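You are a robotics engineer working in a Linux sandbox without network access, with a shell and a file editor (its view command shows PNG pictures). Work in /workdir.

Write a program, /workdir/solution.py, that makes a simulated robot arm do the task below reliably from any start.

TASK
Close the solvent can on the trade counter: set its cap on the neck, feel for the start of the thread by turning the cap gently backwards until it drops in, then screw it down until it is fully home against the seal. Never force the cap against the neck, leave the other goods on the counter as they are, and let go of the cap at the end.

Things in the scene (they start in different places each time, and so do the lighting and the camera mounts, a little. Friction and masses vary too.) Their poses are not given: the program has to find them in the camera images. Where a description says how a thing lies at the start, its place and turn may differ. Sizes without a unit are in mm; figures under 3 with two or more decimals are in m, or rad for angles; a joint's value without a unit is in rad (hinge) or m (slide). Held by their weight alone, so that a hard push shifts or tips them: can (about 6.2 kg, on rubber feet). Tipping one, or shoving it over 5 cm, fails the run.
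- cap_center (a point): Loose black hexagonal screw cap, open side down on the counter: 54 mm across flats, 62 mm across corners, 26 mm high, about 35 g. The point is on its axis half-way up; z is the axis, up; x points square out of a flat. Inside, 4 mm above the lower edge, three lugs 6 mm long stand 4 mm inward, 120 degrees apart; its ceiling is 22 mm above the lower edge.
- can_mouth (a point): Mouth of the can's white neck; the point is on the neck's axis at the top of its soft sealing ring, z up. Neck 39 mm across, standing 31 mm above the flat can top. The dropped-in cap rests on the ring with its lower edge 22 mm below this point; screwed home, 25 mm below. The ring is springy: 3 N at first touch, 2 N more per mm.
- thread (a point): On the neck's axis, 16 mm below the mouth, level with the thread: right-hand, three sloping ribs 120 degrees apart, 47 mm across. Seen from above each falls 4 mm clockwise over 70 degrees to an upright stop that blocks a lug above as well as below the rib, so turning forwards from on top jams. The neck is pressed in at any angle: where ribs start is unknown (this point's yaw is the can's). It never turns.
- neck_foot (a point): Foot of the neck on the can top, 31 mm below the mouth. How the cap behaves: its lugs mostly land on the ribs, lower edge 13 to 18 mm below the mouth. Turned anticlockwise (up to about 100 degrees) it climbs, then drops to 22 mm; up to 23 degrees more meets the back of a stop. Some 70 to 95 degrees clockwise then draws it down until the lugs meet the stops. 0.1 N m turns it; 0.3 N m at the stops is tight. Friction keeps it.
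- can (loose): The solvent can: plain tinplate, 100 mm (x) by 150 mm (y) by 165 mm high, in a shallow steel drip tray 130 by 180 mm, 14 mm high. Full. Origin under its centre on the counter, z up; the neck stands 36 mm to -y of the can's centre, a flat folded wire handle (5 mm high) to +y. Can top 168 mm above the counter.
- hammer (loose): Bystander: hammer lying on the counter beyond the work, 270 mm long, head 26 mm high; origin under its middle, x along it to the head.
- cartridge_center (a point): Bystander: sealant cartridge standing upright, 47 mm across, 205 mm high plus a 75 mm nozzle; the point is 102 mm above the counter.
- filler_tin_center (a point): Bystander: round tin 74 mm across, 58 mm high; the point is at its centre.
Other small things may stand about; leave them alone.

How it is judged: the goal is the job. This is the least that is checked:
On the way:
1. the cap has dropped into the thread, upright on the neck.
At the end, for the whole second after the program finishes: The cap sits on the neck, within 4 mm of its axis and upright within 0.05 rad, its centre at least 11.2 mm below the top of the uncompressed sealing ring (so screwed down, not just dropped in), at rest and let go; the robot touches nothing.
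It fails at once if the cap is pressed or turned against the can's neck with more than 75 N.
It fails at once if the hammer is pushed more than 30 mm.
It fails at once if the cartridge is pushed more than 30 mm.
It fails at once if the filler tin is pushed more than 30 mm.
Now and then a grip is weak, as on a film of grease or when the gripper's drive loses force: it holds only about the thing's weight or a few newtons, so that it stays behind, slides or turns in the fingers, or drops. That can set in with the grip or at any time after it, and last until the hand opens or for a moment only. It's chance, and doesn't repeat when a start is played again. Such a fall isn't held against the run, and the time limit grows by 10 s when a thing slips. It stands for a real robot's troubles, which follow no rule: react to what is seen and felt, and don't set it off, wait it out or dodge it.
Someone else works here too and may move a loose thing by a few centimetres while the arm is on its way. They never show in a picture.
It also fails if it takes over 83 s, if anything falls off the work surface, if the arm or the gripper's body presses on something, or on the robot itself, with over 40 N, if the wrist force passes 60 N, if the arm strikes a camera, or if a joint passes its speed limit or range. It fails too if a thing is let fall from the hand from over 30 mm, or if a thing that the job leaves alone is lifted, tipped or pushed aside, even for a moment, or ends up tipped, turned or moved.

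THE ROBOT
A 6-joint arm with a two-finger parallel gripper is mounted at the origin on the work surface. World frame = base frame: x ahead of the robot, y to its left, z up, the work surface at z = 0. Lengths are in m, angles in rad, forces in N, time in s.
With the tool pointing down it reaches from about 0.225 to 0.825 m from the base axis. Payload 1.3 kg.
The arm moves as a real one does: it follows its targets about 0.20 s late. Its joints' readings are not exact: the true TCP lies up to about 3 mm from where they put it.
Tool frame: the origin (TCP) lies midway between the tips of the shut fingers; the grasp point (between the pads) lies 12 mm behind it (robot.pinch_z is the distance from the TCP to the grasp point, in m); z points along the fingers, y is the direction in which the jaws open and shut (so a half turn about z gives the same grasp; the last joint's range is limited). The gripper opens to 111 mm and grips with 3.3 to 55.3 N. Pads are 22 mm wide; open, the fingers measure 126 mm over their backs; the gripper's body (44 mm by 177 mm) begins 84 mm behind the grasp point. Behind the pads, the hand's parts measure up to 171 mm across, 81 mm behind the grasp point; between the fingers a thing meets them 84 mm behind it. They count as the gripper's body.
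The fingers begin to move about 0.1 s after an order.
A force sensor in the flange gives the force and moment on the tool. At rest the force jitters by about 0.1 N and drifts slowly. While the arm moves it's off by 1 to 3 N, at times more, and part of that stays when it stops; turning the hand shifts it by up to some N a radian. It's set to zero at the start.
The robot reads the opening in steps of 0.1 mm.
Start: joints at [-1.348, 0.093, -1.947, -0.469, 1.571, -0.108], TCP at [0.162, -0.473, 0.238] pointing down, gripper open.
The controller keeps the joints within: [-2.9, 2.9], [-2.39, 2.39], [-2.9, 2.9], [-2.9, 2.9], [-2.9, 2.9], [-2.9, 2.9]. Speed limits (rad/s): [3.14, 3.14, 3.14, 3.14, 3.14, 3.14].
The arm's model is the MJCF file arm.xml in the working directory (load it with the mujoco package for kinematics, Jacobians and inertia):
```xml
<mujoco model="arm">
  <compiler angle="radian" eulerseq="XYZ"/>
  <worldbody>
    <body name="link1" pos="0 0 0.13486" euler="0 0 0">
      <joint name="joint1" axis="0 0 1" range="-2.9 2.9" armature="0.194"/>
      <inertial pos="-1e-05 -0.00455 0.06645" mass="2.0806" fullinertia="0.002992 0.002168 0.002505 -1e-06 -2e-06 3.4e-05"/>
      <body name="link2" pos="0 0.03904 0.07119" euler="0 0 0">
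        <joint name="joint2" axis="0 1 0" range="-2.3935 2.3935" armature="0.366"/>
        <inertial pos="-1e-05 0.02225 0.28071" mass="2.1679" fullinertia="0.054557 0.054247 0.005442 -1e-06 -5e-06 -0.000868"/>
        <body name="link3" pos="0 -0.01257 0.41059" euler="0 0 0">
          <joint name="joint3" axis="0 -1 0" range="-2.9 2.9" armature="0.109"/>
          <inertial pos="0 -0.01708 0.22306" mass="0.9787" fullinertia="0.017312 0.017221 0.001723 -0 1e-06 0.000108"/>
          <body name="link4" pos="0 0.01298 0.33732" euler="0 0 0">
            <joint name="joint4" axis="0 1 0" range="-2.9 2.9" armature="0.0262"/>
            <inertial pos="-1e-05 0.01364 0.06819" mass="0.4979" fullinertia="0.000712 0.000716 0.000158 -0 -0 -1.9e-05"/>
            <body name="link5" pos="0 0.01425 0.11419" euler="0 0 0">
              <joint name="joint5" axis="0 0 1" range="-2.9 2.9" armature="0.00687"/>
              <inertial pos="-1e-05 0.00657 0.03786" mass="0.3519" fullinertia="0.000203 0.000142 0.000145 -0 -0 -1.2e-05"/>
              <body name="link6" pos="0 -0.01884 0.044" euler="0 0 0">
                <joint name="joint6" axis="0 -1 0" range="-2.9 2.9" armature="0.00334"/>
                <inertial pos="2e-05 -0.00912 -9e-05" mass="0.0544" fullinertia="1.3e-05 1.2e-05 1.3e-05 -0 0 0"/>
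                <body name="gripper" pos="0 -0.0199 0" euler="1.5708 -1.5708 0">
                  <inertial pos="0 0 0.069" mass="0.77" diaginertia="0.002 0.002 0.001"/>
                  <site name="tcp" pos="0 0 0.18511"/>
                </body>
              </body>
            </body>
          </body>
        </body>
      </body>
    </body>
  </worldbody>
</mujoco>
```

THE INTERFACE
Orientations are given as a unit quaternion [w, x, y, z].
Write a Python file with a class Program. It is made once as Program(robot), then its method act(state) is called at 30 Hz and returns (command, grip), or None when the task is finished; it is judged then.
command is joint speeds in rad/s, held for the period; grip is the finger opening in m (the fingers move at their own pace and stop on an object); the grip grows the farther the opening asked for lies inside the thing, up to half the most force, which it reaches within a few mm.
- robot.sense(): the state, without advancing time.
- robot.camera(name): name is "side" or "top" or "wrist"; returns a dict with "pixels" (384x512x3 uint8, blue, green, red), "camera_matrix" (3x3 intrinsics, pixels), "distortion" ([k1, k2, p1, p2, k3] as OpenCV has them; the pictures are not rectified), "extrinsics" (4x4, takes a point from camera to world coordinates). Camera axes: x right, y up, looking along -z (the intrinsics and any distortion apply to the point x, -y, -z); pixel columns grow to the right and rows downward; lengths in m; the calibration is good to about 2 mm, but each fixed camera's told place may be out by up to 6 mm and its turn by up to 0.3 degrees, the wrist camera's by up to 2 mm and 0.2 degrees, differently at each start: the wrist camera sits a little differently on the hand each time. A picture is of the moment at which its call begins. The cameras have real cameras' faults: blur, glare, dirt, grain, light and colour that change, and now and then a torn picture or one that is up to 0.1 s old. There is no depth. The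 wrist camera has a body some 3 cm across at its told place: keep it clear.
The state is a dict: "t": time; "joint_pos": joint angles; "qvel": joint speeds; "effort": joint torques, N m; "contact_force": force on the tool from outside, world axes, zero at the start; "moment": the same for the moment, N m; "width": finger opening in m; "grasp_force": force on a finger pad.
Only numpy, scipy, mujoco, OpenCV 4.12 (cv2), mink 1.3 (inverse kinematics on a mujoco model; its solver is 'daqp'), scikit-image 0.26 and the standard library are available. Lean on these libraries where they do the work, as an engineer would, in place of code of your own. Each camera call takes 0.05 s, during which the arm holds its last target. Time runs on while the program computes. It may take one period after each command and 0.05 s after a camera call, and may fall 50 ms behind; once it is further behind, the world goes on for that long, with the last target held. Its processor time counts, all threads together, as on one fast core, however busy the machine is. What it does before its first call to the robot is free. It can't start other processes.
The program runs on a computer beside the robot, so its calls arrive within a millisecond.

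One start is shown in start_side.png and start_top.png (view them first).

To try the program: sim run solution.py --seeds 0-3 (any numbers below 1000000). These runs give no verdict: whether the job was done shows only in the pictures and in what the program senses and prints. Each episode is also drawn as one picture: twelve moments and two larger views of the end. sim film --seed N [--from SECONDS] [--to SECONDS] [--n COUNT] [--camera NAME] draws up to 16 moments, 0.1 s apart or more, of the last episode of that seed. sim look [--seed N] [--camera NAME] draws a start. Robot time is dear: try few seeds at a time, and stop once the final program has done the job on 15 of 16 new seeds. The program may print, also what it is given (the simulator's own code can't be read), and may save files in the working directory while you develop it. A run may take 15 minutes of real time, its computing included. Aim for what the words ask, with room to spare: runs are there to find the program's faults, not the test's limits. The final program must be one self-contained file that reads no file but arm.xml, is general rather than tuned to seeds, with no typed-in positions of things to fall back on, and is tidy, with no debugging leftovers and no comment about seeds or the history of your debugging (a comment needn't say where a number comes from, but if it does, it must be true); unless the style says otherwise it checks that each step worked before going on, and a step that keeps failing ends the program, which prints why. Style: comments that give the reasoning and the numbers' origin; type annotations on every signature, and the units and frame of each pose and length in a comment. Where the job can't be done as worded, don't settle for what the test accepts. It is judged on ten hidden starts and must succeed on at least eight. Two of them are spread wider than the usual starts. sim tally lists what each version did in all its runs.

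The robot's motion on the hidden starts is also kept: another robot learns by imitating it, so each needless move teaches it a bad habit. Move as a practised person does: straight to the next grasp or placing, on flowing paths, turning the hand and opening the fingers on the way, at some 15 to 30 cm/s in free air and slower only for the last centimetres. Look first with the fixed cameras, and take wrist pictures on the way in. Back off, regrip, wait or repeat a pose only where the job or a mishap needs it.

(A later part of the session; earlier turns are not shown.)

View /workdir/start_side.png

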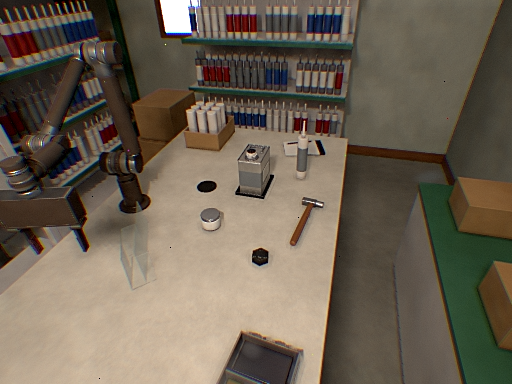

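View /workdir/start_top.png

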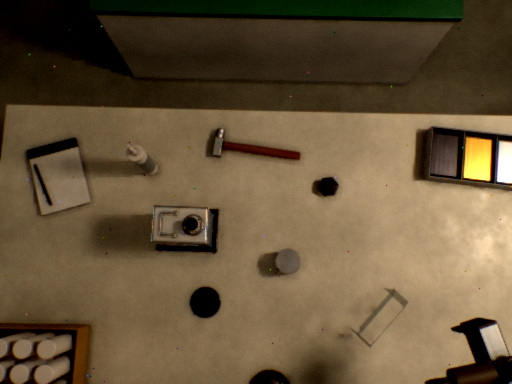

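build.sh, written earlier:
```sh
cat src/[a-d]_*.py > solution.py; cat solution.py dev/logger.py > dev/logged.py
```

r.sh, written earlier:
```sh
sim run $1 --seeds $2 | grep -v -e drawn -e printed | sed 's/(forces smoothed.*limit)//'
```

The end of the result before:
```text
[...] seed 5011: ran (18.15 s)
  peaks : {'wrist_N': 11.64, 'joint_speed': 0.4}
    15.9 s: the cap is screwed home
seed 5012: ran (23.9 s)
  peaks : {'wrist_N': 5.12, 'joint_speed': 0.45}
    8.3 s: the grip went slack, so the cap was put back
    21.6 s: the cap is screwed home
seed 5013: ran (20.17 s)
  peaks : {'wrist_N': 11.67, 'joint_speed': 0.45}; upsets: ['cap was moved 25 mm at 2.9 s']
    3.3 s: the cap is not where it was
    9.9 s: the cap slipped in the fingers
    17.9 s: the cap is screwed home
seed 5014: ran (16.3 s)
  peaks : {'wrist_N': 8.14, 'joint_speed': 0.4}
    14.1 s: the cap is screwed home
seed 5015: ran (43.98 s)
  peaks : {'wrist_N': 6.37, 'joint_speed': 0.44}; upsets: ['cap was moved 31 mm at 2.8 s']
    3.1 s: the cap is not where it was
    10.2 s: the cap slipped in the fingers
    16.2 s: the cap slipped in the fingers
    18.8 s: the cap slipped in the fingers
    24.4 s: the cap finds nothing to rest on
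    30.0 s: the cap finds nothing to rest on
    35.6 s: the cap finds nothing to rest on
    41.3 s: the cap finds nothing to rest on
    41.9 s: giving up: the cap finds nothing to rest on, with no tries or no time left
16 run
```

```bash
cd /workdir; sim film --seed 5015 --from 8 --to 23 --n 16 --camera wrist; sim film --seed 5015 --from 5 --to 30 --n 12 --camera side; ls -t pics | head -3
```

```text
picture: /workdir/pics/part_0_5015.png
picture: /workdir/pics/part_1_5015.png
part_1_5015.png
part_0_5015.png
film_92_5015.png
```

View /workdir/pics/part_0_5015.png

View /workdir/pics/part_1_5015.png

```bash
cd /workdir && cat src/d_task.py
```

```bash
cd /workdir && cat src/a_head.py src/c_motion.py; cat dev/r.sh dev/build.sh; ls dev
```

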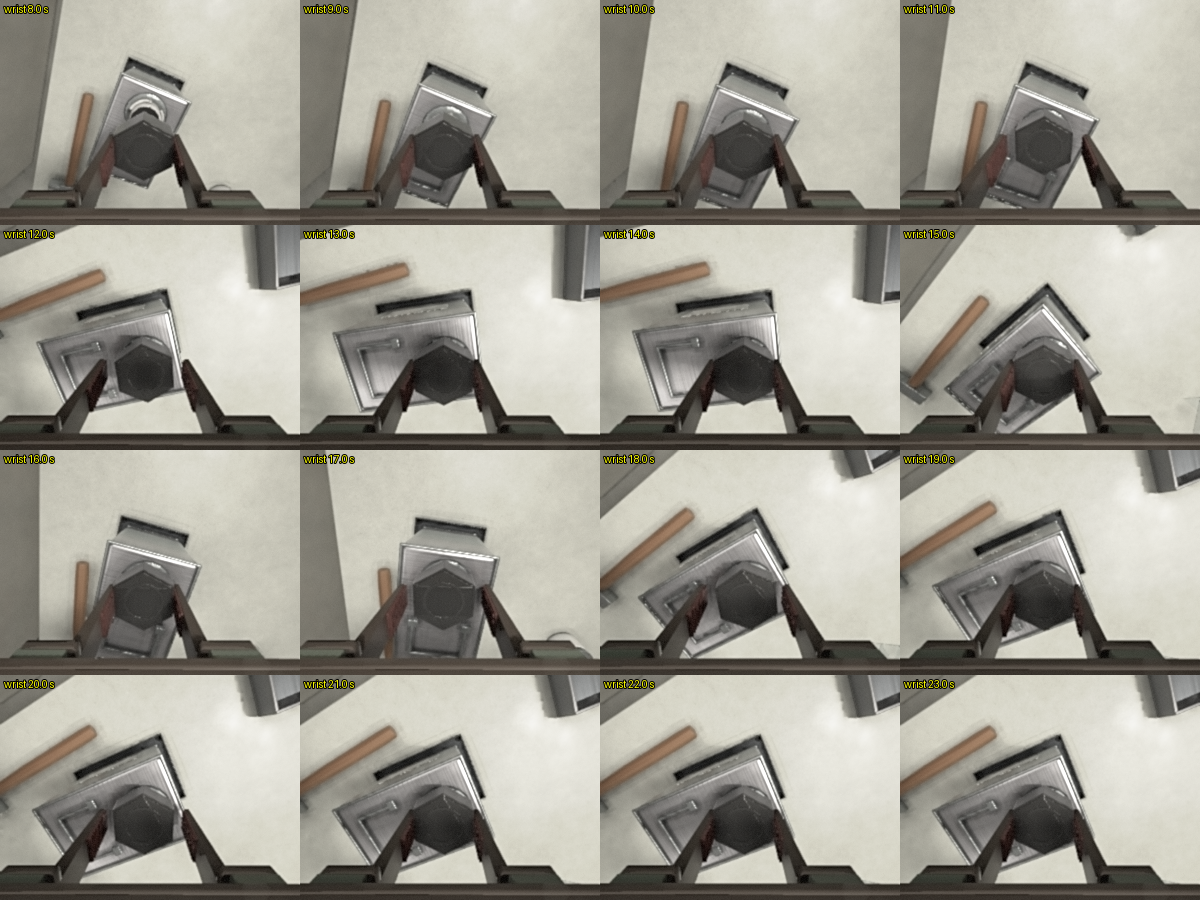

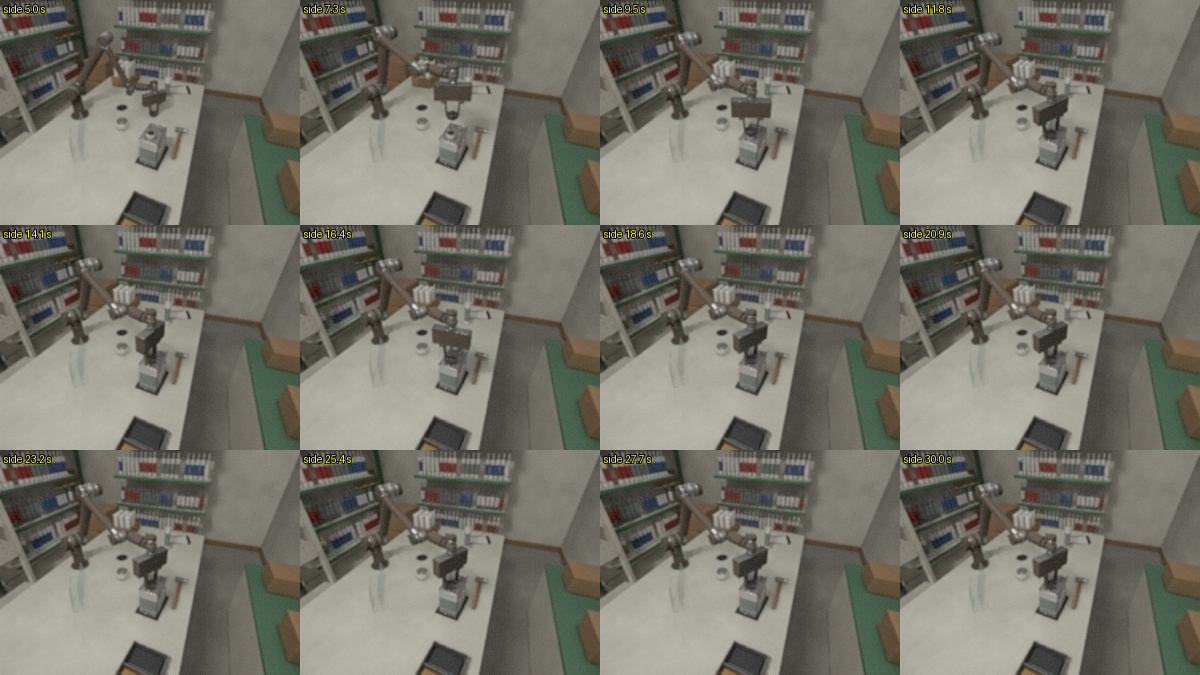

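```text
# ----------------------------------------------------------------------------------- the job
class Mishap(Exception):
    """A step went wrong in a way that another try may put right."""


class Failure(Exception):
    """The job cannot go on."""


class Program:
    """The job, written as generators that yield one command per control period."""

    def __init__(self, robot: Any) -> None:
        cv2.setNumThreads(1)  # the processor time of all threads counts
        self.robot = robot
        self.arm = Arm()
        self.sensor = ForceSensor()
        self.workspace = grid(np.array([np.mean(REACH), 0.0]), (0.33, 0.55), 0.003)  # counter in reach, world, m
        self.state: dict[str, Any] = {}
        self.pose = self.arm.target  # as read: TCP (world, m) and yaw (rad)
        self.raw = np.zeros(6)  # wrench as read
        self.felt = np.zeros(6)  # wrench from contact
        self.grip = OPEN
        self.speed = 0.0  # of the target along its route, m/s
        self.spin = 0.0  # of the target about the neck, rad/s
        self.above_edge = GRASP_HEIGHT  # TCP above the held cap's lower edge, m
        # The held cap's axis as the wrist camera sees it, from the TCP, m: towards the camera, and
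        # a quarter turn anticlockwise from that.
        self.in_hand = np.zeros(2)
        self.axis = np.zeros(2)  # the neck's axis as the wrist camera would see it, world, m
        self.free_turn: float | None = None  # clockwise, before the stops are near, rad; None until threaded
        self.can: Can
        self.cartridge: Array  # world x and y, m
        self.overhead: Picture  # the top camera's view of the start
        self.first_seen: Array  # the cap's place in that view, world x and y, m
        self.steps = self.run()

    def act(self, state: dict[str, Any]) -> tuple[Array, float] | None:
        """Joint speeds (rad/s) and finger opening (m) for the next period; None when finished."""
        self.state = state
        self.pose = self.arm.pose_at(state["joint_pos"])
        self.raw = np.r_[state["contact_force"], state["moment"]]
        self.felt = self.sensor.wrench(self.pose[3], self.raw)
        command = next(self.steps, None)
        return None if command is None else (command, self.grip)

    def run(self) -> Steps:
        """The whole job; says why if it has to stop."""
        try:
            yield from self.close_can()
            self.report("the cap is screwed home")
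        except Failure as reason:
            self.report(f"giving up: {reason}")
        if self.grip == OPEN:
            yield from self.rise(0.06)

    def report(self, message: object) -> None:
        """Print a message with the time."""
        print(f"{self.state['t']:.1f} s: {message}")

    def close_can(self) -> Steps:
        """Do the steps in order; after a mishap, take up the job from wherever the cap has got to."""
        cap: Array | None = self.survey()  # None while the cap is in the hand or on the neck
        mishaps: Counter[str] = Counter()
        while True:
            try:
                if cap is not None:
                    yield from self.pick(cap)
                yield from self.regrip() if self.grip == OPEN else self.carry()
                yield from self.set_on_neck()
                if self.free_turn is None:
                    yield from self.find_thread()
                yield from self.screw_down()
                yield from self.let_go()
                seen = self.see_cap_on_neck()
                # Where the outline is too faint, the felt drop, turn and stop have to do.
                if seen is None or seen[0] > IN_THREAD:
                    return
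                raise Mishap("the cap is tight but stands too high")
            except Mishap as reason:
                self.report(reason)
                mishaps[str(reason)] += 1
                cap = yield from self.recover()
                if mishaps[str(reason)] == TRIES or self.state["t"] > LAST_TRY:
                    raise Failure(f"{reason}, with no tries or no time left") from reason

    def recover(self) -> Steps:
        """Free the hand after a mishap. Returns the cap's place as `survey` does, or None if it is on
        the neck or still firmly held above it."""
        self.speed = 0.0
        if np.linalg.norm(self.pose[:2] - self.can.neck) < 0.025 and self.depth() > -0.012:
            if self.holds_cap() and self.state["grasp_force"] > FIRM and self.depth() < PAST_MOUTH:
                return None
            felt_on_neck = self.grip == SHUT and self.holds_cap() and self.depth() > PAST_MOUTH
            yield from self.let_go()
            if felt_on_neck or self.see_cap_on_neck():
                return None
        self.grip = OPEN
        floor = MOUTH_Z if self.can.distance(self.pose[:2], CAN_HALF) < 0 else 0.0
        yield from self.rise(max(floor + 0.07 - self.arm.target[2], 0.015))
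        for attempt in range(6):
            if attempt == 3:  # the arm may hide the cap: swing it aside
                yield from self.rise(max(MOUTH_Z + 0.07 - self.arm.target[2], 0.0))
                here = self.arm.target
                yield from self.go(np.r_[turned(here[:2], -0.3), here[2], here[3] - 0.3])
            if (cap := self.search()) is not None:
                if cap[2] <= CAN_TOP + 0.005:
                    return cap
                self.axis = self.can.neck
                yield from self.go(np.r_[self.axis, MOUTH_Z + 0.045, self.pose[3]])
                return None
            yield from self.hold(0.3)  # a fallen cap may still be rolling
        raise Failure("the cap is nowhere to be seen upright")

    # ---- looking ----
    def look(self, camera: str) -> Picture:
        """Take a picture; the hand's pose is read afresh so that it belongs to it."""
        self.pose = self.arm.pose_at(self.robot.sense()["joint_pos"])
        return Picture(self.robot.camera(camera))

    def survey(self) -> Array:
        """Find the can and the cartridge; return the cap: x, y, lower edge z (m), flat heading (rad)."""
        for _ in range(4):
            self.overhead = self.look("top")
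            can = find_can(self.overhead, self.workspace)
            cap = can and find_cap(self.overhead, self.workspace, 0.0, 8, 0.6, can)
            if cap:
                self.can, self.first_seen = can, cap.xy
                pictures = [self.overhead, self.look("side")]
                self.cartridge = find_cartridge(pictures, self.workspace[::2, ::2], can, cap.xy)
                return np.r_[cap.xy, 0.0, cap.yaw]
        raise Failure("the top camera does not show both the can and the cap")

    def search(self) -> Array | None:
        """A fallen cap's place as `survey` gives it: on the counter, on the can's top or on the neck.

        The cap may be hidden, so a match in the coarse top picture has to be better than a chance
        one, whose support reaches 0.65.
        """
        wrist, below = self.look("wrist"), grid(self.pose[:2], (0.21, 0.21), 0.003)
        cap = (find_cap(wrist, below, 0.0, 4, 0.6, self.can)
               or find_cap(self.look("top"), self.workspace, 0.0, 8, 0.7, self.can))
        if cap:
            return np.r_[cap.xy, 0.0, cap.yaw]
        cap = find_cap(wrist, below, CAN_TOP, 4, 0.5)
        if cap and self.can.distance(cap.xy, CAN_HALF) < 0 and np.linalg.norm(cap.xy - self.can.neck) > 0.04:
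            return np.r_[cap.xy, CAN_TOP + 0.002, cap.yaw]  # it lies partly on the handle or the rim
        cap = find_cap(wrist, below, MOUTH_Z - 0.015, 4, 0.5)
        if cap and np.linalg.norm(cap.xy - self.can.neck) < 0.012:
            return np.r_[cap.xy, MOUTH_Z - 0.015, cap.yaw]
        return None

    def see_cap_on_neck(self) -> tuple[float, float] | None:
        """With the fingers open: the lower edge's depth below the mouth (m), a flat's heading (rad).

        The camera looks at the neck aslant, so the cap's height follows from where its line of sight
        meets the neck's axis.
        """
        sightings = []
        top = MOUTH_Z - IN_THREAD + CAP_HEIGHT
        for _ in range(6):
            picture = self.look("wrist")
            outline = cap_outline(picture.eye, top - CAP_HEIGHT)
            cap = max((fit_outline(picture, outline, self.axis, self.pose[3] + np.pi / 2 + turn, 0.008)
                       for turn in (0.0, 0.35, -0.35)), key=lambda fit: fit.support)
            if cap.support > 0.42:
                sight = cap.xy - picture.eye[:2]
                scale = np.dot(self.axis - picture.eye[:2], sight) / np.dot(sight, sight)
                sightings.append((IN_THREAD + (scale - 1) * (picture.eye[2] - top), cap.yaw))
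            if len(sightings) == 3:
                return sorted(sightings)[1]
        return None

    # ---- free motion ----
    def hold(self, seconds: float) -> Steps:
        """Keep the target where it is."""
        for _ in range(round(seconds / PERIOD)):
            if self.state["width"] > OPEN - 0.002:
                self.sensor.note_free(self.pose[3], self.raw)
            yield self.arm.command(self.arm.target)

    def travel(self, route: Route, braking: float, end_speed: float,
               watch: Callable[[float], tuple[Array, float] | None]) -> Steps:
        """Follow a route, slowing at `braking` (m/s2) to `end_speed` (m/s). Returns whether it got there.

        `watch` is called every period with the length left (m). It gives a correction of the pose (m,
        rad), which is blended in, and how far (m) short of the end to wait; or None to break off.
        """
        travelled = 0.0
        wanted, shift, shift_rate = np.zeros(4), np.zeros(4), np.zeros(4)
        while travelled < route.length or np.abs(wanted - shift)[:2].max() > 0.0005:
            news = watch(route.length - travelled)
            if news is None:
                return False
            wanted, wait = news
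            left = max(route.length - travelled, 0.0)
            # Slower, too, where the hand would otherwise turn at over 1.5 rad/s.
            limit = min(CRUISE, np.sqrt(end_speed ** 2 + 2 * braking * left), 1.5 / route.turn_per_metre(travelled))
            if wait:
                limit = min(limit, np.sqrt(max(left - wait, 0.0)))
            self.speed = float(np.clip(limit, self.speed - 1.5 * PERIOD, self.speed + 0.8 * PERIOD))
            travelled += self.speed * PERIOD
            shift_rate += (64 * (wanted - shift) - 16 * shift_rate) * PERIOD  # critically damped, 8 rad/s
            shift += shift_rate * PERIOD
            self.sensor.note_free(self.pose[3], self.raw)
            yield self.arm.command(route.pose(travelled) + shift)
        self.speed = 0.0
        return True

    def go(self, pose: Array) -> Steps:
        """Move straight to a nearby pose (m, rad) and let the arm catch up."""
        start = self.arm.target
        seconds = 0.3 + max(np.linalg.norm(pose[:3] - start[:3]) / 0.2, abs(pose[3] - start[3]) / 1.3)
        for u in np.linspace(0, 1, round(seconds / PERIOD) + 1)[1:]:
            yield self.arm.command(start + (pose - start) * u * u * (3 - 2 * u))
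        self.speed = 0.0
        yield from self.hold(0.2)

    def rise(self, height: float) -> Steps:
        """Move straight up by `height`, m."""
        yield from self.go(self.arm.target + [0, 0, height, 0])

    def clearest(self, routes: list[Route], spared: float) -> Route:
        """The first route that keeps 20 mm from the can and the cartridge (or as much as its ends do),
        else the one that intrudes least on that margin. The last `spared` m are not checked."""
        intrusions = []
        for route in routes:
            poses = route.pose(np.linspace(0, max(route.length - spared, 0.0), 150)).T
            gaps = hand_clearance(poses[:, :3], poses[:, 3], self.can, self.cartridge)
            if gaps.min() >= np.clip(min(gaps[0], gaps[-1]) - 0.004, 0.005, 0.020):
                return route
            intrusions.append(route.length * np.mean(np.maximum(0.020 - gaps, 0) ** 2))
        return routes[int(np.argmin(intrusions))]

    # ---- fetching the cap ----
    def holds_cap(self) -> bool:
        """Whether the fingers lie on two flats."""
        return abs(self.state["width"] - 2 * CAP_APOTHEM) < 0.0015

    def landing_yaw(self, xy: Array) -> float:
        """Hand yaw (rad) over the neck when coming from `xy` (m): camera leading, as far as allowed."""
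        outward = np.arctan2(self.can.neck[1], self.can.neck[0])
        dx, dy = self.can.neck - xy
        return outward + np.clip(wrapped(np.arctan2(dy, dx) - outward, 2 * np.pi), *WRIST_ROOM)

    def grasp_yaw(self, cap: Array) -> float:
        """The hand yaw (rad) across two flats that keeps clear of things with the least turning."""
        outward = np.arctan2(cap[1], cap[0])
        yaws = outward + wrapped(cap[3] + np.pi / 2 - outward, np.pi / 3) + np.arange(-2, 3) * np.pi / 3
        tcp = (cap[:3] + [0, 0, GRASP_HEIGHT])[None]

        def gap(yaw: float) -> float:
            return hand_clearance(tcp, np.array([yaw]), self.can, self.cartridge)[0]

        def cost(yaw: float) -> float:
            """In radians of turning. Room is worth a turn, and the last 12 mm outweigh all else."""
            turning = abs(yaw - self.arm.target[3]) + abs(yaw - self.landing_yaw(cap[:2])) + 0.3 * abs(yaw - outward)
            room = gap(yaw)
            clutter = finger_clutter(self.overhead, cap[:2], yaw, self.first_seen)
            return turning + 150 * max(0.045 - room, 0) + 1000 * max(0.012 - room, 0) + 20 * max(clutter - 0.12, 0)

        # Within 2.1 rad of outward lie all three pairs of flats, well inside the wrist's range.
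        best = min(yaws[np.abs(yaws - outward) < 2.1], key=cost)
        if gap(best) < -0.015 or not REACH[0] < np.linalg.norm(cap[:2]) < REACH[1]:
            raise Failure("the cap lies where the hand cannot get at it")
        return best

    def route_to_cap(self, cap: Array) -> Route:
        """Level flight, then one arc down onto the cap (x, y, z in m; flat heading in rad)."""
        start, yaw = self.arm.target, self.grasp_yaw(cap)
        end = cap[:3] + [0, 0, GRASP_HEIGHT]
        distance = np.linalg.norm(end[:2] - start[:2])
        heights = [max(start[2], MOUTH_Z + 0.04), CARTRIDGE_TIP + 0.04]  # over the can; over everything
        if distance < 0.1:  # already nearly above it
            heights.insert(0, max(start[2], end[2] + 0.07))
        routes = []
        for z in heights:
            for cut in (0.22, 0.14, 0.08, 0.03):
                corners = [start[:3], at_height(start[:2], z), at_height(end[:2], z), end]
                cuts = [(0.04, min(cut, distance / 3)), (cut, min(1.5 * cut, z - end[2] - 0.05))]
                descent = z - end[2] - cuts[1][1] / 2  # the turn is over half-way round the arc
                routes.append(Route.turning(rounded(corners, cuts), (start[3], yaw), (0.0, descent)))
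        return self.clearest(routes, 0.0)

    def pick(self, cap: Array) -> Steps:
        """Grasp the cap (x, y, lower edge z in m; flat heading in rad), tracking it on the way in."""
< truncated lines 287-314 >
....05

        route = self.route_to_cap(cap)
        while not (yield from self.travel(route, 0.25, 0.03, watch)):
            self.report("the cap is not where it was")
            cap, error = cap + error, np.zeros(4)
            route = self.route_to_cap(cap)
        for command in self.hold(0.15):  # the arm lags; the fingers take another 0.1 s to start
            check_free()
            yield command
        yield from self.close_fingers()
        self.above_edge, self.free_turn = self.pose[2] - cap[2], None

    def close_fingers(self) -> Steps:
        """Grip, and check that the grip is firm and across the flats."""
        self.grip = SHUT
        firm = 0
        for _ in range(round(0.8 / PERIOD)):
            yield self.arm.command(self.arm.target)
            firm = firm + 1 if self.holds_cap() and self.state["grasp_force"] > FIRM else 0
            if firm == 2:
                return
        raise Mishap("the fingers have no firm grip on the flats")

    def route_to_neck(self) -> Route:
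        """Up in one arc, in over the can with the camera leading, and down to just above the mouth."""
        start, neck = self.arm.target, self.can.neck
        yaw = self.landing_yaw(start[:2])
        mouth = MOUTH_Z + self.above_edge  # TCP height with the cap's lower edge level with the mouth
        routes = []
        for z in (mouth + 0.035, CARTRIDGE_TIP + 0.04):
            for cut in (0.16, 0.10, 0.05, 0.02):
                corners = [start[:3], at_height(start[:2], z), at_height(neck - 0.06 * unit(yaw), z),
                           at_height(neck, z), at_height(neck, mouth + 0.004)]
                cuts = [(min(1.5 * cut, 0.8 * (z - start[2])), cut), (0.10, 0.035), (0.025, 0.022)]
                # Close by the can, the hand has to be up before it turns.
                routes += [Route.turning(rounded(corners, cuts), (start[3], yaw), (up, 0.11)) for up in (0.04, 0.11)]
        return self.clearest(routes, 0.04)

    def carry(self) -> Steps:
        """Carry the cap to just above the neck.

        Each picture shows both the held cap and the mouth, so lining the two up cancels the errors of
        the camera's mount and of the joint readings.
        """
        route = self.route_to_neck()
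        mouths: list[Array] = []
        held: list[Array] = []  # the cap as in `in_hand`, were it still as high in the fingers as grasped
        grasped, next_look, waited = self.above_edge, 0.0, 0.0

        def watch(left: float) -> tuple[Array, float] | None:
            nonlocal next_look, waited
            if not self.holds_cap():
                raise Mishap("the cap slipped from the fingers")
            # Under 6 N the cap creeps out of the fingers. Once over the can, the neck is the nearer rest.
            if self.state["grasp_force"] < 6 and self.can.distance(self.arm.target[:2], CAN_HALF) > 0.02:
                return None
            # The first look at the cap is taken once it is clear of its shadow on the counter. The
            # mouth shows from 22 cm away until, at 3 cm, the cap hides it.
            near = np.linalg.norm(self.pose[:2] - self.can.neck) < 0.22 and self.pose[2] > MOUTH_Z
            worth_a_look = (near and left > 0.03) or (not held and self.pose[2] > 0.11)
            if worth_a_look and self.state["t"] >= next_look:
                next_look = self.state["t"] + 0.17
                picture = self.look("wrist")
                cap = self.see_cap_in_hand(picture, grasped)
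                mouth = find_mouth(picture, self.can.neck) if near else None
                if cap is not None:
                    held.append(cap)
                if mouth:
                    mouths.append(mouth.xy)
            if held:
                self.update_hold(held, grasped)
            self.axis = agreed(mouths) if mouths else self.can.neck
            landing = self.axis - turned(self.in_hand, route.poses[-1, 3])
            error = np.r_[landing - self.can.neck, self.above_edge - grasped, 0]
            waited += PERIOD * (self.speed == 0)
            if len(mouths) >= (2 if waited < 1.0 else 1):
                return error, 0.0
            if waited > 2.0:
                raise Failure("the wrist camera does not show the can's mouth")
            return error, 0.075

        if not (yield from self.travel(route, 0.15, 0.02, watch)):
            yield from self.set_down(route)
            raise Mishap("the grip went slack, so the cap was put back")
        self.can.neck = self.axis
        self.sensor.tare()

    def update_hold(self, held: list[Array], grasped: float) -> None:
        """Work out how the cap sits in the fingers from its sightings so far (as `in_hand`, m), which
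        suppose the TCP to be still `grasped` (m) above its lower edge.

        As grasped, the cap seems up to 3 mm off the TCP. If it then seems to move towards the camera by
        more than the sightings scatter, it has slid down the pads.
        """
        first = held[0][0] if held[0][0] < 0.0045 else 0.0
        self.in_hand = np.median(held[-3:], axis=0)
        creep = self.in_hand[0] - first if self.in_hand[0] - first > 0.0012 else 0.0
        self.in_hand[0] -= creep
        self.above_edge = grasped + creep * CAMERA_SLANT

    def set_down(self, route: Route) -> Steps:
        """Go back along the part of the route that has been covered, until the cap is on the counter."""
        def watch(left: float) -> tuple[Array, float] | None:
            if not self.holds_cap():
                raise Mishap("the cap slipped from the fingers")
            return None if left < 0.02 and self.sensor.bumped(self.raw) else (np.zeros(4), 0.0)

        self.speed = 0.0
        yield from self.travel(route.back_from(self.arm.target), 0.3, 0.03, watch)
        yield from self.hold(0.1)
        yield from self.let_go()

    def see_cap_in_hand(self, picture: Picture, above_edge: float) -> Array | None:
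        """The held cap as in `in_hand` (m), supposing the TCP is `above_edge` (m) over its lower edge."""
        outline = cap_outline(picture.eye, self.pose[2] - above_edge)
        cap = max((fit_outline(picture, outline, self.pose[:2] + ahead * unit(self.pose[3]),
                               self.pose[3] + np.pi / 2, 0.005) for ahead in (0.0, 0.006)),
                  key=lambda fit: fit.support)
        return turned(cap.xy - self.pose[:2], -self.pose[3]) if cap.support > 0.38 else None

    # ---- on the neck ----
    def depth(self) -> float:
        """The held cap's lower edge below the mouth, m."""
        return MOUTH_Z - (self.pose[2] - self.above_edge)

    def press(self, spin: float = 0.0) -> Array:
        """One period's command that presses the cap down lightly and turns it at `spin` (rad/s).

        The arm gives about 1 mm for 3 N and its joints' friction is worth some 10 N, which makes an
        integrating force loop swing. So the target is put above or below the height that is read, by
        0.6 mm per newton of error. In the air the cap then sinks at about 1 cm/s.
        """
        # A slack grip is borne with until the cap is over the neck, where it is safe to let go.
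        slack = self.state["grasp_force"] < FIRM and self.depth() > 0.013
        # With the cap home the tips are 12 mm above the can; at 7 mm they have slid down the cap.
        if slack or not self.holds_cap() or self.pose[2] < CAN_TOP + 0.007:
            raise Mishap("the cap slipped in the fingers")
        if np.linalg.norm(self.felt[:3]) > 35:
            raise Mishap("the cap binds on the neck")
        target = self.arm.target.copy()
        height = self.pose[2] + np.clip(0.0006 * (self.felt[2] - PRESS), -0.004, 0.007)
        target[2] += 0.6 * (height - target[2])
        if self.depth() > PAST_MOUTH:  # the neck guides the cap: let the target follow
            target[:2] += 1.5 * PERIOD * (self.pose[:2] - target[:2])
        self.spin += np.clip(spin - self.spin, -0.2, 0.2)
        target[3] += self.spin * PERIOD
        # Under a weak grip the cap may shift in the fingers, but the neck stays where it was seen.
        drift = self.pose[:2] + turned(self.in_hand, self.pose[3]) - self.can.neck
        self.axis = self.can.neck + drift * min(1.0, 0.0035 / (np.linalg.norm(drift) + 1e-9))
        return self.arm.command(target)

    def stop_turning(self, back_off: float = 0.0) -> None:
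        """Take back the target's lead over the hand, and `back_off` (rad) more, so no torque builds up."""
        self.arm.target[3] = self.pose[3] - np.sign(self.spin) * back_off
        self.spin = 0.0

    def sink(self) -> Steps:
        """Let the cap down until it rests on something."""
        resting = 0
        for _ in range(round(4.0 / PERIOD)):
            yield self.press()
            resting = resting + 1 if self.felt[2] > 0.6 * PRESS else 0
            if resting == 3:
                return
        raise Mishap("the cap finds nothing to rest on")

    def set_on_neck(self) -> Steps:
        """Lower the cap over the neck until its lugs rest on the ribs, or lower.

        The neck takes the cap from about 3 mm off. Farther off, the side of the cap that is nearest
        the neck's axis catches on the mouth, and the moment tells which side that is.
        """
        for _ in range(5):
            yield from self.sink()
            if self.depth() > PAST_MOUTH:
                return
            if self.state["grasp_force"] < FIRM:  # then the depth is not to be trusted
                raise Mishap("the cap slipped in the fingers")
            wrench = np.zeros(6)
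            for _ in range(10):
                yield self.press()
                wrench += self.felt
            if self.depth() > PAST_MOUTH:
                continue
            moment = wrench[3:] + np.cross([0, 0, FLANGE_TO_TCP + self.above_edge], wrench[:3])  # about the cap
            towards = np.array([-moment[1], moment[0]]) / np.linalg.norm(moment[:2])
            self.report("the cap caught on the mouth")
            step = 0.0025 if self.depth() > 0.002 else 0.004  # caught by a lug, or by its lower edge
            self.arm.target[2] = self.pose[2] + 0.004
            yield from self.go(self.arm.target + np.r_[step * towards, 0, 0])
        raise Mishap("the cap will not go over the neck")

    def find_thread(self) -> Steps:
        """Turn the cap backwards until it drops in, and note how far it is then sure to turn forwards."""
        highest, rib_end = self.depth(), self.pose[3]
        stopped_at = np.inf  # yaw at which the cap last met resistance, rad
        torques: list[float] = []
        deadline = self.state["t"] + 12
        while self.state["t"] < deadline and self.arm.turn_left(1) > 0:
            depth, borne = self.depth(), self.felt[2] > 0.4 * PRESS
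            highest = min(highest, depth)
            if borne:
                rib_end = self.pose[3]
            # From a rib's high end the drop is 8 mm; from the top of a stop onto a rib 5 mm at most.
            if depth > highest + 0.0065:
                self.stop_turning()
                yield from self.sink()
                overshoot = np.clip(self.pose[3] - rib_end, 0.0, np.radians(15))
                self.free_turn = np.radians(70 - 11) + overshoot  # the rib, less a margin
                return
            # A cap that went straight into the gap shows no drop, but soon meets the back of a stop.
            # Friction on the ribs grows with the load and is not to be taken for that.
            torques.append(self.felt[5] + 0.008 * self.felt[2])
            if torques[-1] < np.median(torques[-30:]) - 0.15:
                again, stopped_at = abs(self.pose[3] - stopped_at) < 0.1, self.pose[3]
                self.stop_turning(0.04)
                for _ in range(8):
                    yield self.press()
                yield from self.sink()
                if self.depth() > IN_THREAD or again:
                    self.free_turn = np.radians(70 + 23 - 11)  # the rib and the gap, less a margin
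                    return
            # Creep while the cap is falling; go slowly where it may already be in and near a stop.
            yield self.press(0.1 if not borne else 0.3 if depth > 0.0185 else 0.65)
        raise Mishap("the cap has not dropped into the thread")

    def screw_down(self) -> Steps:
        """Turn clockwise until the lugs meet the stops: briskly while the way is free, then slowly.

        The wrist gives 11 N m a radian and obeys 0.13 s late, so the last stretch goes at 0.2 rad/s.
        The turn ends at 0.25 N m above the running torque; it then peaks near 0.45 N m, which is tight
        and under a third of what the neck may bear (75 N at 22 mm).
        """
        slow_from = self.pose[3] - self.free_turn
        torques: list[float] = []
        while self.free_turn > -np.radians(50) and self.arm.turn_left(-1) > 0:
            self.free_turn = self.pose[3] - slow_from
            torques.append(self.felt[5])
            if len(torques) > 3 and torques[-1] > np.median(torques[-30:]) + 0.25:
                self.stop_turning(0.02)
                if self.free_turn < np.radians(10):
                    return
                self.free_turn = None
                raise Mishap("the cap stuck early")
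            yield self.press(-0.6 if self.arm.target[3] > slow_from else -0.2)
        self.free_turn = min(self.free_turn + np.radians(30), 0.0)  # it may have turned in the fingers
        raise Mishap("the lugs have not met the stops")

    def let_go(self) -> Steps:
        """Take the load off, so that the arm does not spring, and open the fingers."""
        self.stop_turning()
        self.arm.target[:3] = self.pose[:3] + [0, 0, 0.001]
        yield from self.hold(0.2)
        self.grip = OPEN
        yield from self.hold(0.4)

    def regrip(self) -> Steps:
        """Take the cap afresh where it sits on the neck, leaving the wrist room for the coming turns."""
        # Where the outline is too faint, the cap is taken to be as the fingers left it.
        left_at = (0.017 if self.free_turn is None else 0.023, self.pose[3] + np.pi / 2)
        depth, flat = self.see_cap_on_neck() or left_at
        if depth <= IN_THREAD:
            self.free_turn = None
        yaw = self.pose[3] + wrapped(flat + np.pi / 2 - self.pose[3], np.pi / 3)
        outward = np.arctan2(self.axis[1], self.axis[0])
        while yaw - outward < WRIST_ROOM[0]:
            yaw += np.pi / 3
        while self.free_turn is None and yaw - outward > WRIST_ROOM[1]:
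            yaw -= np.pi / 3
        self.above_edge = GRASP_HEIGHT
        height = MOUTH_Z - min(depth, HOME) + GRASP_HEIGHT
        yield from self.go(np.r_[self.axis - turned(self.in_hand, yaw), height, yaw])
        self.sensor.tare()
        yield from self.close_fingers()
        held = self.see_cap_in_hand(self.look("wrist"), GRASP_HEIGHT)
        if held is not None:
            self.in_hand = held
```

```text
"""Close the solvent can: pick up its cap, find the thread by turning backwards, screw it home.

Lengths are in m, angles in rad, forces in N, moments in N m and times in s. Places are in the world
(base) frame unless a comment says otherwise. The hand always points straight down, so its pose is
the TCP's place and a yaw: the world heading of the tool's x axis, the side that carries the camera.
"""
from __future__ import annotations

from collections import Counter
from collections.abc import Callable, Generator
from dataclasses import dataclass
from typing import Any

import cv2
import mink
import mujoco
import numpy as np

Array = np.ndarray
Steps = Generator[Array, None, Any]  # a motion: yields one joint-speed command (rad/s) per period

# ---- Sizes from the task description (m) ----
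CAP_APOTHEM = 0.027
CAP_HEIGHT = 0.026
CAN_HALF = np.array([0.050, 0.075])  # can frame, x and y
TRAY_HALF = np.array([0.065, 0.090])  # can frame, x and y
NECK_OFFSET = 0.036  # from the neck's axis to the can's centre, along the can's +y
CAN_TOP = 0.168
MOUTH_Z = CAN_TOP + 0.031
HOME = 0.025  # depth of the tight cap: its lower edge below the mouth
CARTRIDGE_RADIUS = 0.0235
CARTRIDGE_BODY = 0.205
CARTRIDGE_TIP = 0.280
REACH = (0.225, 0.825)  # from the base axis, tool pointing down

# ---- The robot ----
PERIOD = 1 / 30
START_JOINTS = np.array([-1.348, 0.093, -1.947, -0.469, 1.571, -0.108])
JOINT_SPEED = 2.4  # rad/s, three quarters of the limit
WRIST_RANGE = 2.85  # rad, just inside joint 6's range
FLANGE_TO_TCP = 0.185  # m, from arm.xml; moments are read about the flange
CAMERA_SLANT = 145 / 81  # the wrist camera is 145 mm above a held cap's top and 81 mm beside it

# ---- Choices ----
# TCP above the cap's lower edge, m: the pads cover most of a flat, and the tips clear the counter
# and, with the cap home, the can's handle even if the TCP is 3 mm lower than it reads.
GRASP_HEIGHT = 0.006
OPEN = 0.074  # m: clears the cap's flats by 10 mm a side and its corners by 6 mm
SHUT = 0.044  # m: far enough inside the cap for the full 27 N
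CRUISE = 0.30  # m/s in free air
PRESS = 6.0  # N: sinks the cap about 1 mm into the ring, so that the lugs pass under the ribs
FIRM = 15.0  # N on a pad: a grip with less has gone slack
PAST_MOUTH = 0.009  # m of depth: between lugs on the mouth (4 mm) and on the ribs (13 mm or more)
IN_THREAD = 0.0205  # m of depth: between lugs on the ribs (18 mm at most) and dropped in (22 mm)
# Hand yaw from straight outward, rad, that leaves the wrist 110 degrees for screwing down and 125
# for turning backwards.
WRIST_ROOM = (-0.9, 0.65)
TRIES = 4  # the same mishap this often ends the program
LAST_TRY = 72.0  # s: later than this there is no time to make up for a mishap

# The black sealing ring as it shows in wrist pictures (m).
RING_RADIUS = 0.0175
RING_HEIGHT = 0.002


def unit(angle: float | Array) -> Array:
    """Horizontal unit vector(s) with the given heading(s), rad."""
    return np.stack([np.cos(angle), np.sin(angle)], -1)


def turned(xy: Array, angle: float) -> Array:
    """Horizontal vector(s) turned anticlockwise by `angle`, rad."""
    return xy @ np.array([unit(angle), unit(angle + np.pi / 2)])


def wrapped(angle: float, period: float) -> float:
    """The angle (rad) brought into +-period / 2."""
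    return (angle + period / 2) % period - period / 2


def at_height(xy: Array, z: float | Array) -> Array:
    """Horizontal places (..., 2) and heights (...), m, broadcast into points (..., 3)."""
    return np.stack(np.broadcast_arrays(xy[..., 0], xy[..., 1], z), -1)


def grid(centre: Array, half: tuple[float, float], step: float) -> Array:
    """Horizontal places (nx, ny, 2), `step` apart, within +-`half` of `centre`; all in m."""
    axes = [c + np.arange(-h, h, step) for c, h in zip(centre, half)]
    return np.stack(np.meshgrid(*axes, indexing="ij"), -1)


# ----------------------------------------------------------------------------------- planning
def hand_clearance(tcp: Array, yaw: Array, can: Can, cartridge: Array) -> Array:
    """Gap (n), m, between the hand and the can or cartridge, for TCP places (n, 3), m, and yaws (n)."""
    # The hand as upright columns. Tool frame, m: x, y, height of the underside above the TCP, radius.
    columns = np.array([[0, y, 0.090, 0.026] for y in np.linspace(-0.072, 0.072, 7)]  # body
                       + [[0, y, -GRASP_HEIGHT, 0.014] for y in (-0.040, 0.040)]  # fingers
                       + [[0, 0, -GRASP_HEIGHT, 0.031],  # a held cap
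                          [0.081, -0.007, 0.140, 0.025], [0.045, 0, 0.140, 0.025]])  # camera, its mount
    xy = tcp[:, None, :2] + (columns[:, 0, None] * unit(yaw)[:, None]
                             + columns[:, 1, None] * unit(yaw + np.pi / 2)[:, None])
    underside = tcp[:, None, 2] + columns[:, 2]
    to_cartridge = np.linalg.norm(xy - cartridge, axis=-1)
    things = [(np.linalg.norm(xy - can.neck, axis=-1) - 0.024, MOUTH_Z),  # gap beside it, its height
              (to_cartridge - CARTRIDGE_RADIUS - 0.005, CARTRIDGE_BODY),
              (to_cartridge - 0.012, CARTRIDGE_TIP)]
    if tcp[:, 2].min() < CAN_TOP:  # else the can's top is a floor to work on, not something to avoid
        things += [(can.distance(xy, TRAY_HALF), 0.014), (can.distance(xy, CAN_HALF), CAN_TOP + 0.005)]
    return np.min([np.maximum(beside - columns[:, 3], underside - top) for beside, top in things], axis=(0, 2))


def finger_clutter(picture: Picture, xy: Array, yaw: float, cap_shown: Array) -> float:
    """The sharpest edge where the open fingers would come down beside a cap at `xy` (world, m).

    Bare counter and soft shadows have none; a hammer or a tin has. The cap, which the picture shows
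    at `cap_shown` (world, m), does not count, nor its shadow out to 58 mm. The cap's contrast is the
    unit, as glare dims all edges alike.
    """
    around = picture.read(at_height(cap_shown + 0.045 * unit(np.arange(12) * np.pi / 6), CAP_HEIGHT))
    contrast = max(np.median(around) - picture.read(at_height(cap_shown, CAP_HEIGHT)), 0.3)
    # A fingertip's footprint, and 1 cm more for the top camera's error.
    patch = grid(np.array([0.0, 0.046]), (0.020, 0.013), 0.003)
    sharpest = 0.0
    for side in (-1, 1):
        places = xy + turned(side * patch, yaw)
        edges = 2 * np.linalg.norm(np.gradient(picture.read(at_height(places, 0.015))), axis=0)
        sharpest = max(sharpest, np.max(edges * (np.linalg.norm(places - cap_shown, axis=-1) > 0.058)))
    return float(sharpest / contrast)


def rounded(corners: list[Array], cuts: list[tuple[float, float]]) -> Array:
    """Points (n, 3) along a polyline whose inner corners are replaced by parabolas; each starts and
    ends at the distances (m) that its pair in `cuts` gives before and after the corner."""
    u = np.linspace(0, 1, 25)[:, None]
    pieces = [corners[0][None]]
    for corner, following, (before, after) in zip(corners[1:], corners[2:], cuts):
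        ends = []
        for other, cut in ((pieces[-1][-1], before), (following, after)):
            ends.append(corner + (other - corner) * min(1.0, cut / (np.linalg.norm(other - corner) + 1e-9)))
        pieces.append(pieces[-1][-1] + u * (ends[0] - pieces[-1][-1]))
        pieces.append((1 - u) ** 2 * ends[0] + 2 * u * (1 - u) * corner + u ** 2 * ends[1])
    pieces.append(pieces[-1][-1] + u * (corners[-1] - pieces[-1][-1]))
    points = np.vstack(pieces)
    # A straight line between two places at the sides could pass too near the base.
    points[:, :2] *= np.maximum(1, (REACH[0] + 0.03) / np.linalg.norm(points[:, :2], axis=1))[:, None]
    return points


class Route:
    """A path of hand poses (n, 4): TCP (world, m) and yaw (rad)."""

    def __init__(self, poses: Array) -> None:
        self.poses = poses
        self.along = np.r_[0, np.cumsum(np.linalg.norm(np.diff(poses[:, :3], axis=0), axis=1) + 1e-9)]
        self.length = self.along[-1]

    @classmethod
    def turning(cls, points: Array, yaws: tuple[float, float], straight: tuple[float, float]) -> Route:
        """Through `points` (n, 3), m, turning smoothly from one of `yaws` (rad) to the other, except
        over the lengths (m) that `straight` gives for the start and the end."""
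        route = cls(np.c_[points, np.zeros(len(points))])
        first, last = (min(part, 0.35 * route.length) for part in straight)
        u = np.clip((route.along - first) / (route.length - first - last), 0, 1)
        route.poses[:, 3] = yaws[0] + (yaws[1] - yaws[0]) * u * u * (3 - 2 * u)
        return route

    def back_from(self, pose: Array) -> Route:
        """The way back to the start from a pose (m, rad) on or near the route."""
        nearest = np.linalg.norm(self.poses[:, :3] - pose[:3], axis=1).argmin()
        return Route(np.vstack([pose, self.poses[:max(nearest, 1)][::-1]]))

    def pose(self, travelled: float | Array) -> Array:
        """x, y, z (m) and yaw (rad) after the given length(s) of path, m."""
        return np.array([np.interp(travelled, self.along, column) for column in self.poses.T])

    def turn_per_metre(self, travelled: float) -> float:
        """How fast (rad/m, never zero) the hand turns over the next 3 cm after `travelled` m."""
        return abs(self.pose(travelled + 0.03)[3] - self.pose(travelled)[3]) / 0.03 + 1e-6


# ------------------------------------------------------------------------------------- moving
class Arm:
    """Turns hand poses into joint speeds, and joint readings into hand poses.

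    A pose is x, y, z of the TCP (world, m) and the yaw (rad). With the tool pointing down the yaw is
    joint 1 less joint 6, so it counts whole turns.
    """

    def __init__(self) -> None:
        model = mujoco.MjModel.from_xml_path("arm.xml")
        self.reading = mink.Configuration(model)
        # The controller adds up the speeds from the stated start, not from the first reading,
        # which has sagged by 1 cm.
        self.aim = mink.Configuration(model, START_JOINTS.copy())
        self.task = mink.FrameTask("tcp", "site", position_cost=1.0, orientation_cost=0.3)
        self.limits = [mink.ConfigurationLimit(model, min_distance_from_limits=0.02)]
        self.target = self.pose_at(START_JOINTS)

    def pose_at(self, joints: Array) -> Array:
        """The hand's pose (m, rad) at the given joint angles, rad."""
        self.reading.update(joints)
        frame = self.reading.get_transform_frame_to_world("tcp", "site")
        x_axis, count = frame.rotation().as_matrix()[:, 0], joints[0] - joints[5]
        return np.r_[frame.translation(), count + wrapped(np.arctan2(x_axis[1], x_axis[0]) - count, 2 * np.pi)]

    def command(self, pose: Array) -> Array:
        """Joint speeds (rad/s) that bring the target to `pose` (m, rad) in one period."""
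        before = self.aim.q
        turn = mink.SO3.from_z_radians(pose[3]) @ mink.SO3.from_x_radians(np.pi)
        self.task.set_target(mink.SE3.from_rotation_and_translation(turn, pose[:3]))
        for _ in range(2):
            step = mink.solve_ik(self.aim, [self.task], PERIOD, "daqp", damping=1e-6, limits=self.limits)
            self.aim.integrate_inplace(step, PERIOD)
        speeds = (self.aim.q - before) / PERIOD
        speeds /= max(1.0, np.abs(speeds).max() / JOINT_SPEED)
        self.aim.update(before + speeds * PERIOD)
        self.target = np.array(pose)
        return speeds

    def turn_left(self, direction: float) -> float:
        """How far (rad) the hand can still turn anticlockwise (+1) or clockwise (-1)."""
        return WRIST_RANGE + direction * self.aim.q[5]


class ForceSensor:
    """The flange sensor with its offsets taken out. A wrench is force (N) and moment (N m), world axes."""

    def __init__(self) -> None:
        self.history: list[tuple[float, Array]] = []  # yaw (rad) and raw wrench while nothing touches
        self.gain = np.zeros((2, 6))  # offset per cosine and sine of the yaw
        self.zero = np.zeros(6)

    def note_free(self, yaw: float, raw: Array) -> None:
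        """Record a raw wrench taken in free air at the given yaw, rad."""
        self.history.append((yaw, raw))

    def bumped(self, raw: Array) -> bool:
        """Whether a raw wrench pushes up by 6 N, twice the error in motion, more than in the last second."""
        recent = [wrench[2] for _, wrench in self.history[-30:]]
        return bool(recent) and raw[2] > np.median(recent) + 6

    def tare(self) -> None:
        """Zero on the latest free readings.

        The sideways offsets turn with the hand, by up to 4 N a radian. That part is fitted to all
        free readings, so that it can be taken out while the cap is turned.
        """
        yaws, raw = (np.array(column) for column in zip(*self.history))
        phase = np.exp(1j * yaws) - np.exp(1j * yaws).mean()
        for axis in (0, 3):
            turning = np.vdot(phase, raw[:, axis] + 1j * raw[:, axis + 1]) / (np.vdot(phase, phase).real + 1)
            self.gain[:, axis:axis + 2] = [[turning.real, turning.imag], [-turning.imag, turning.real]]
        self.zero = (raw - unit(yaws) @ self.gain)[-6:].mean(0)

    def wrench(self, yaw: float, raw: Array) -> Array:
        """The wrench from contact, given the yaw (rad) and the raw wrench."""
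        return raw - unit(yaw) @ self.gain - self.zero


sim run $1 --seeds $2 | grep -v -e drawn -e printed | sed 's/(forces smoothed.*limit)//'
cat src/[a-d]_*.py > solution.py; cat solution.py dev/logger.py > dev/logged.py
cat dev/logged.py dev/inject.py > dev/injected.py
build.sh
capture.py
common.py
explore.py
inject.py
injected.py
logged.py
logger.py
mont.py
paths.py
pl.py
q.py
r.sh
show.py
t1.py
t10.py
t11.py
t12.py
t13.py
t14.py
t15.py
t16.py
t17.py
t18.py
t2.py
t3.py
t4.py
t5.py
t6.py
t7.py
t8.py
t9.py
vis.py
```

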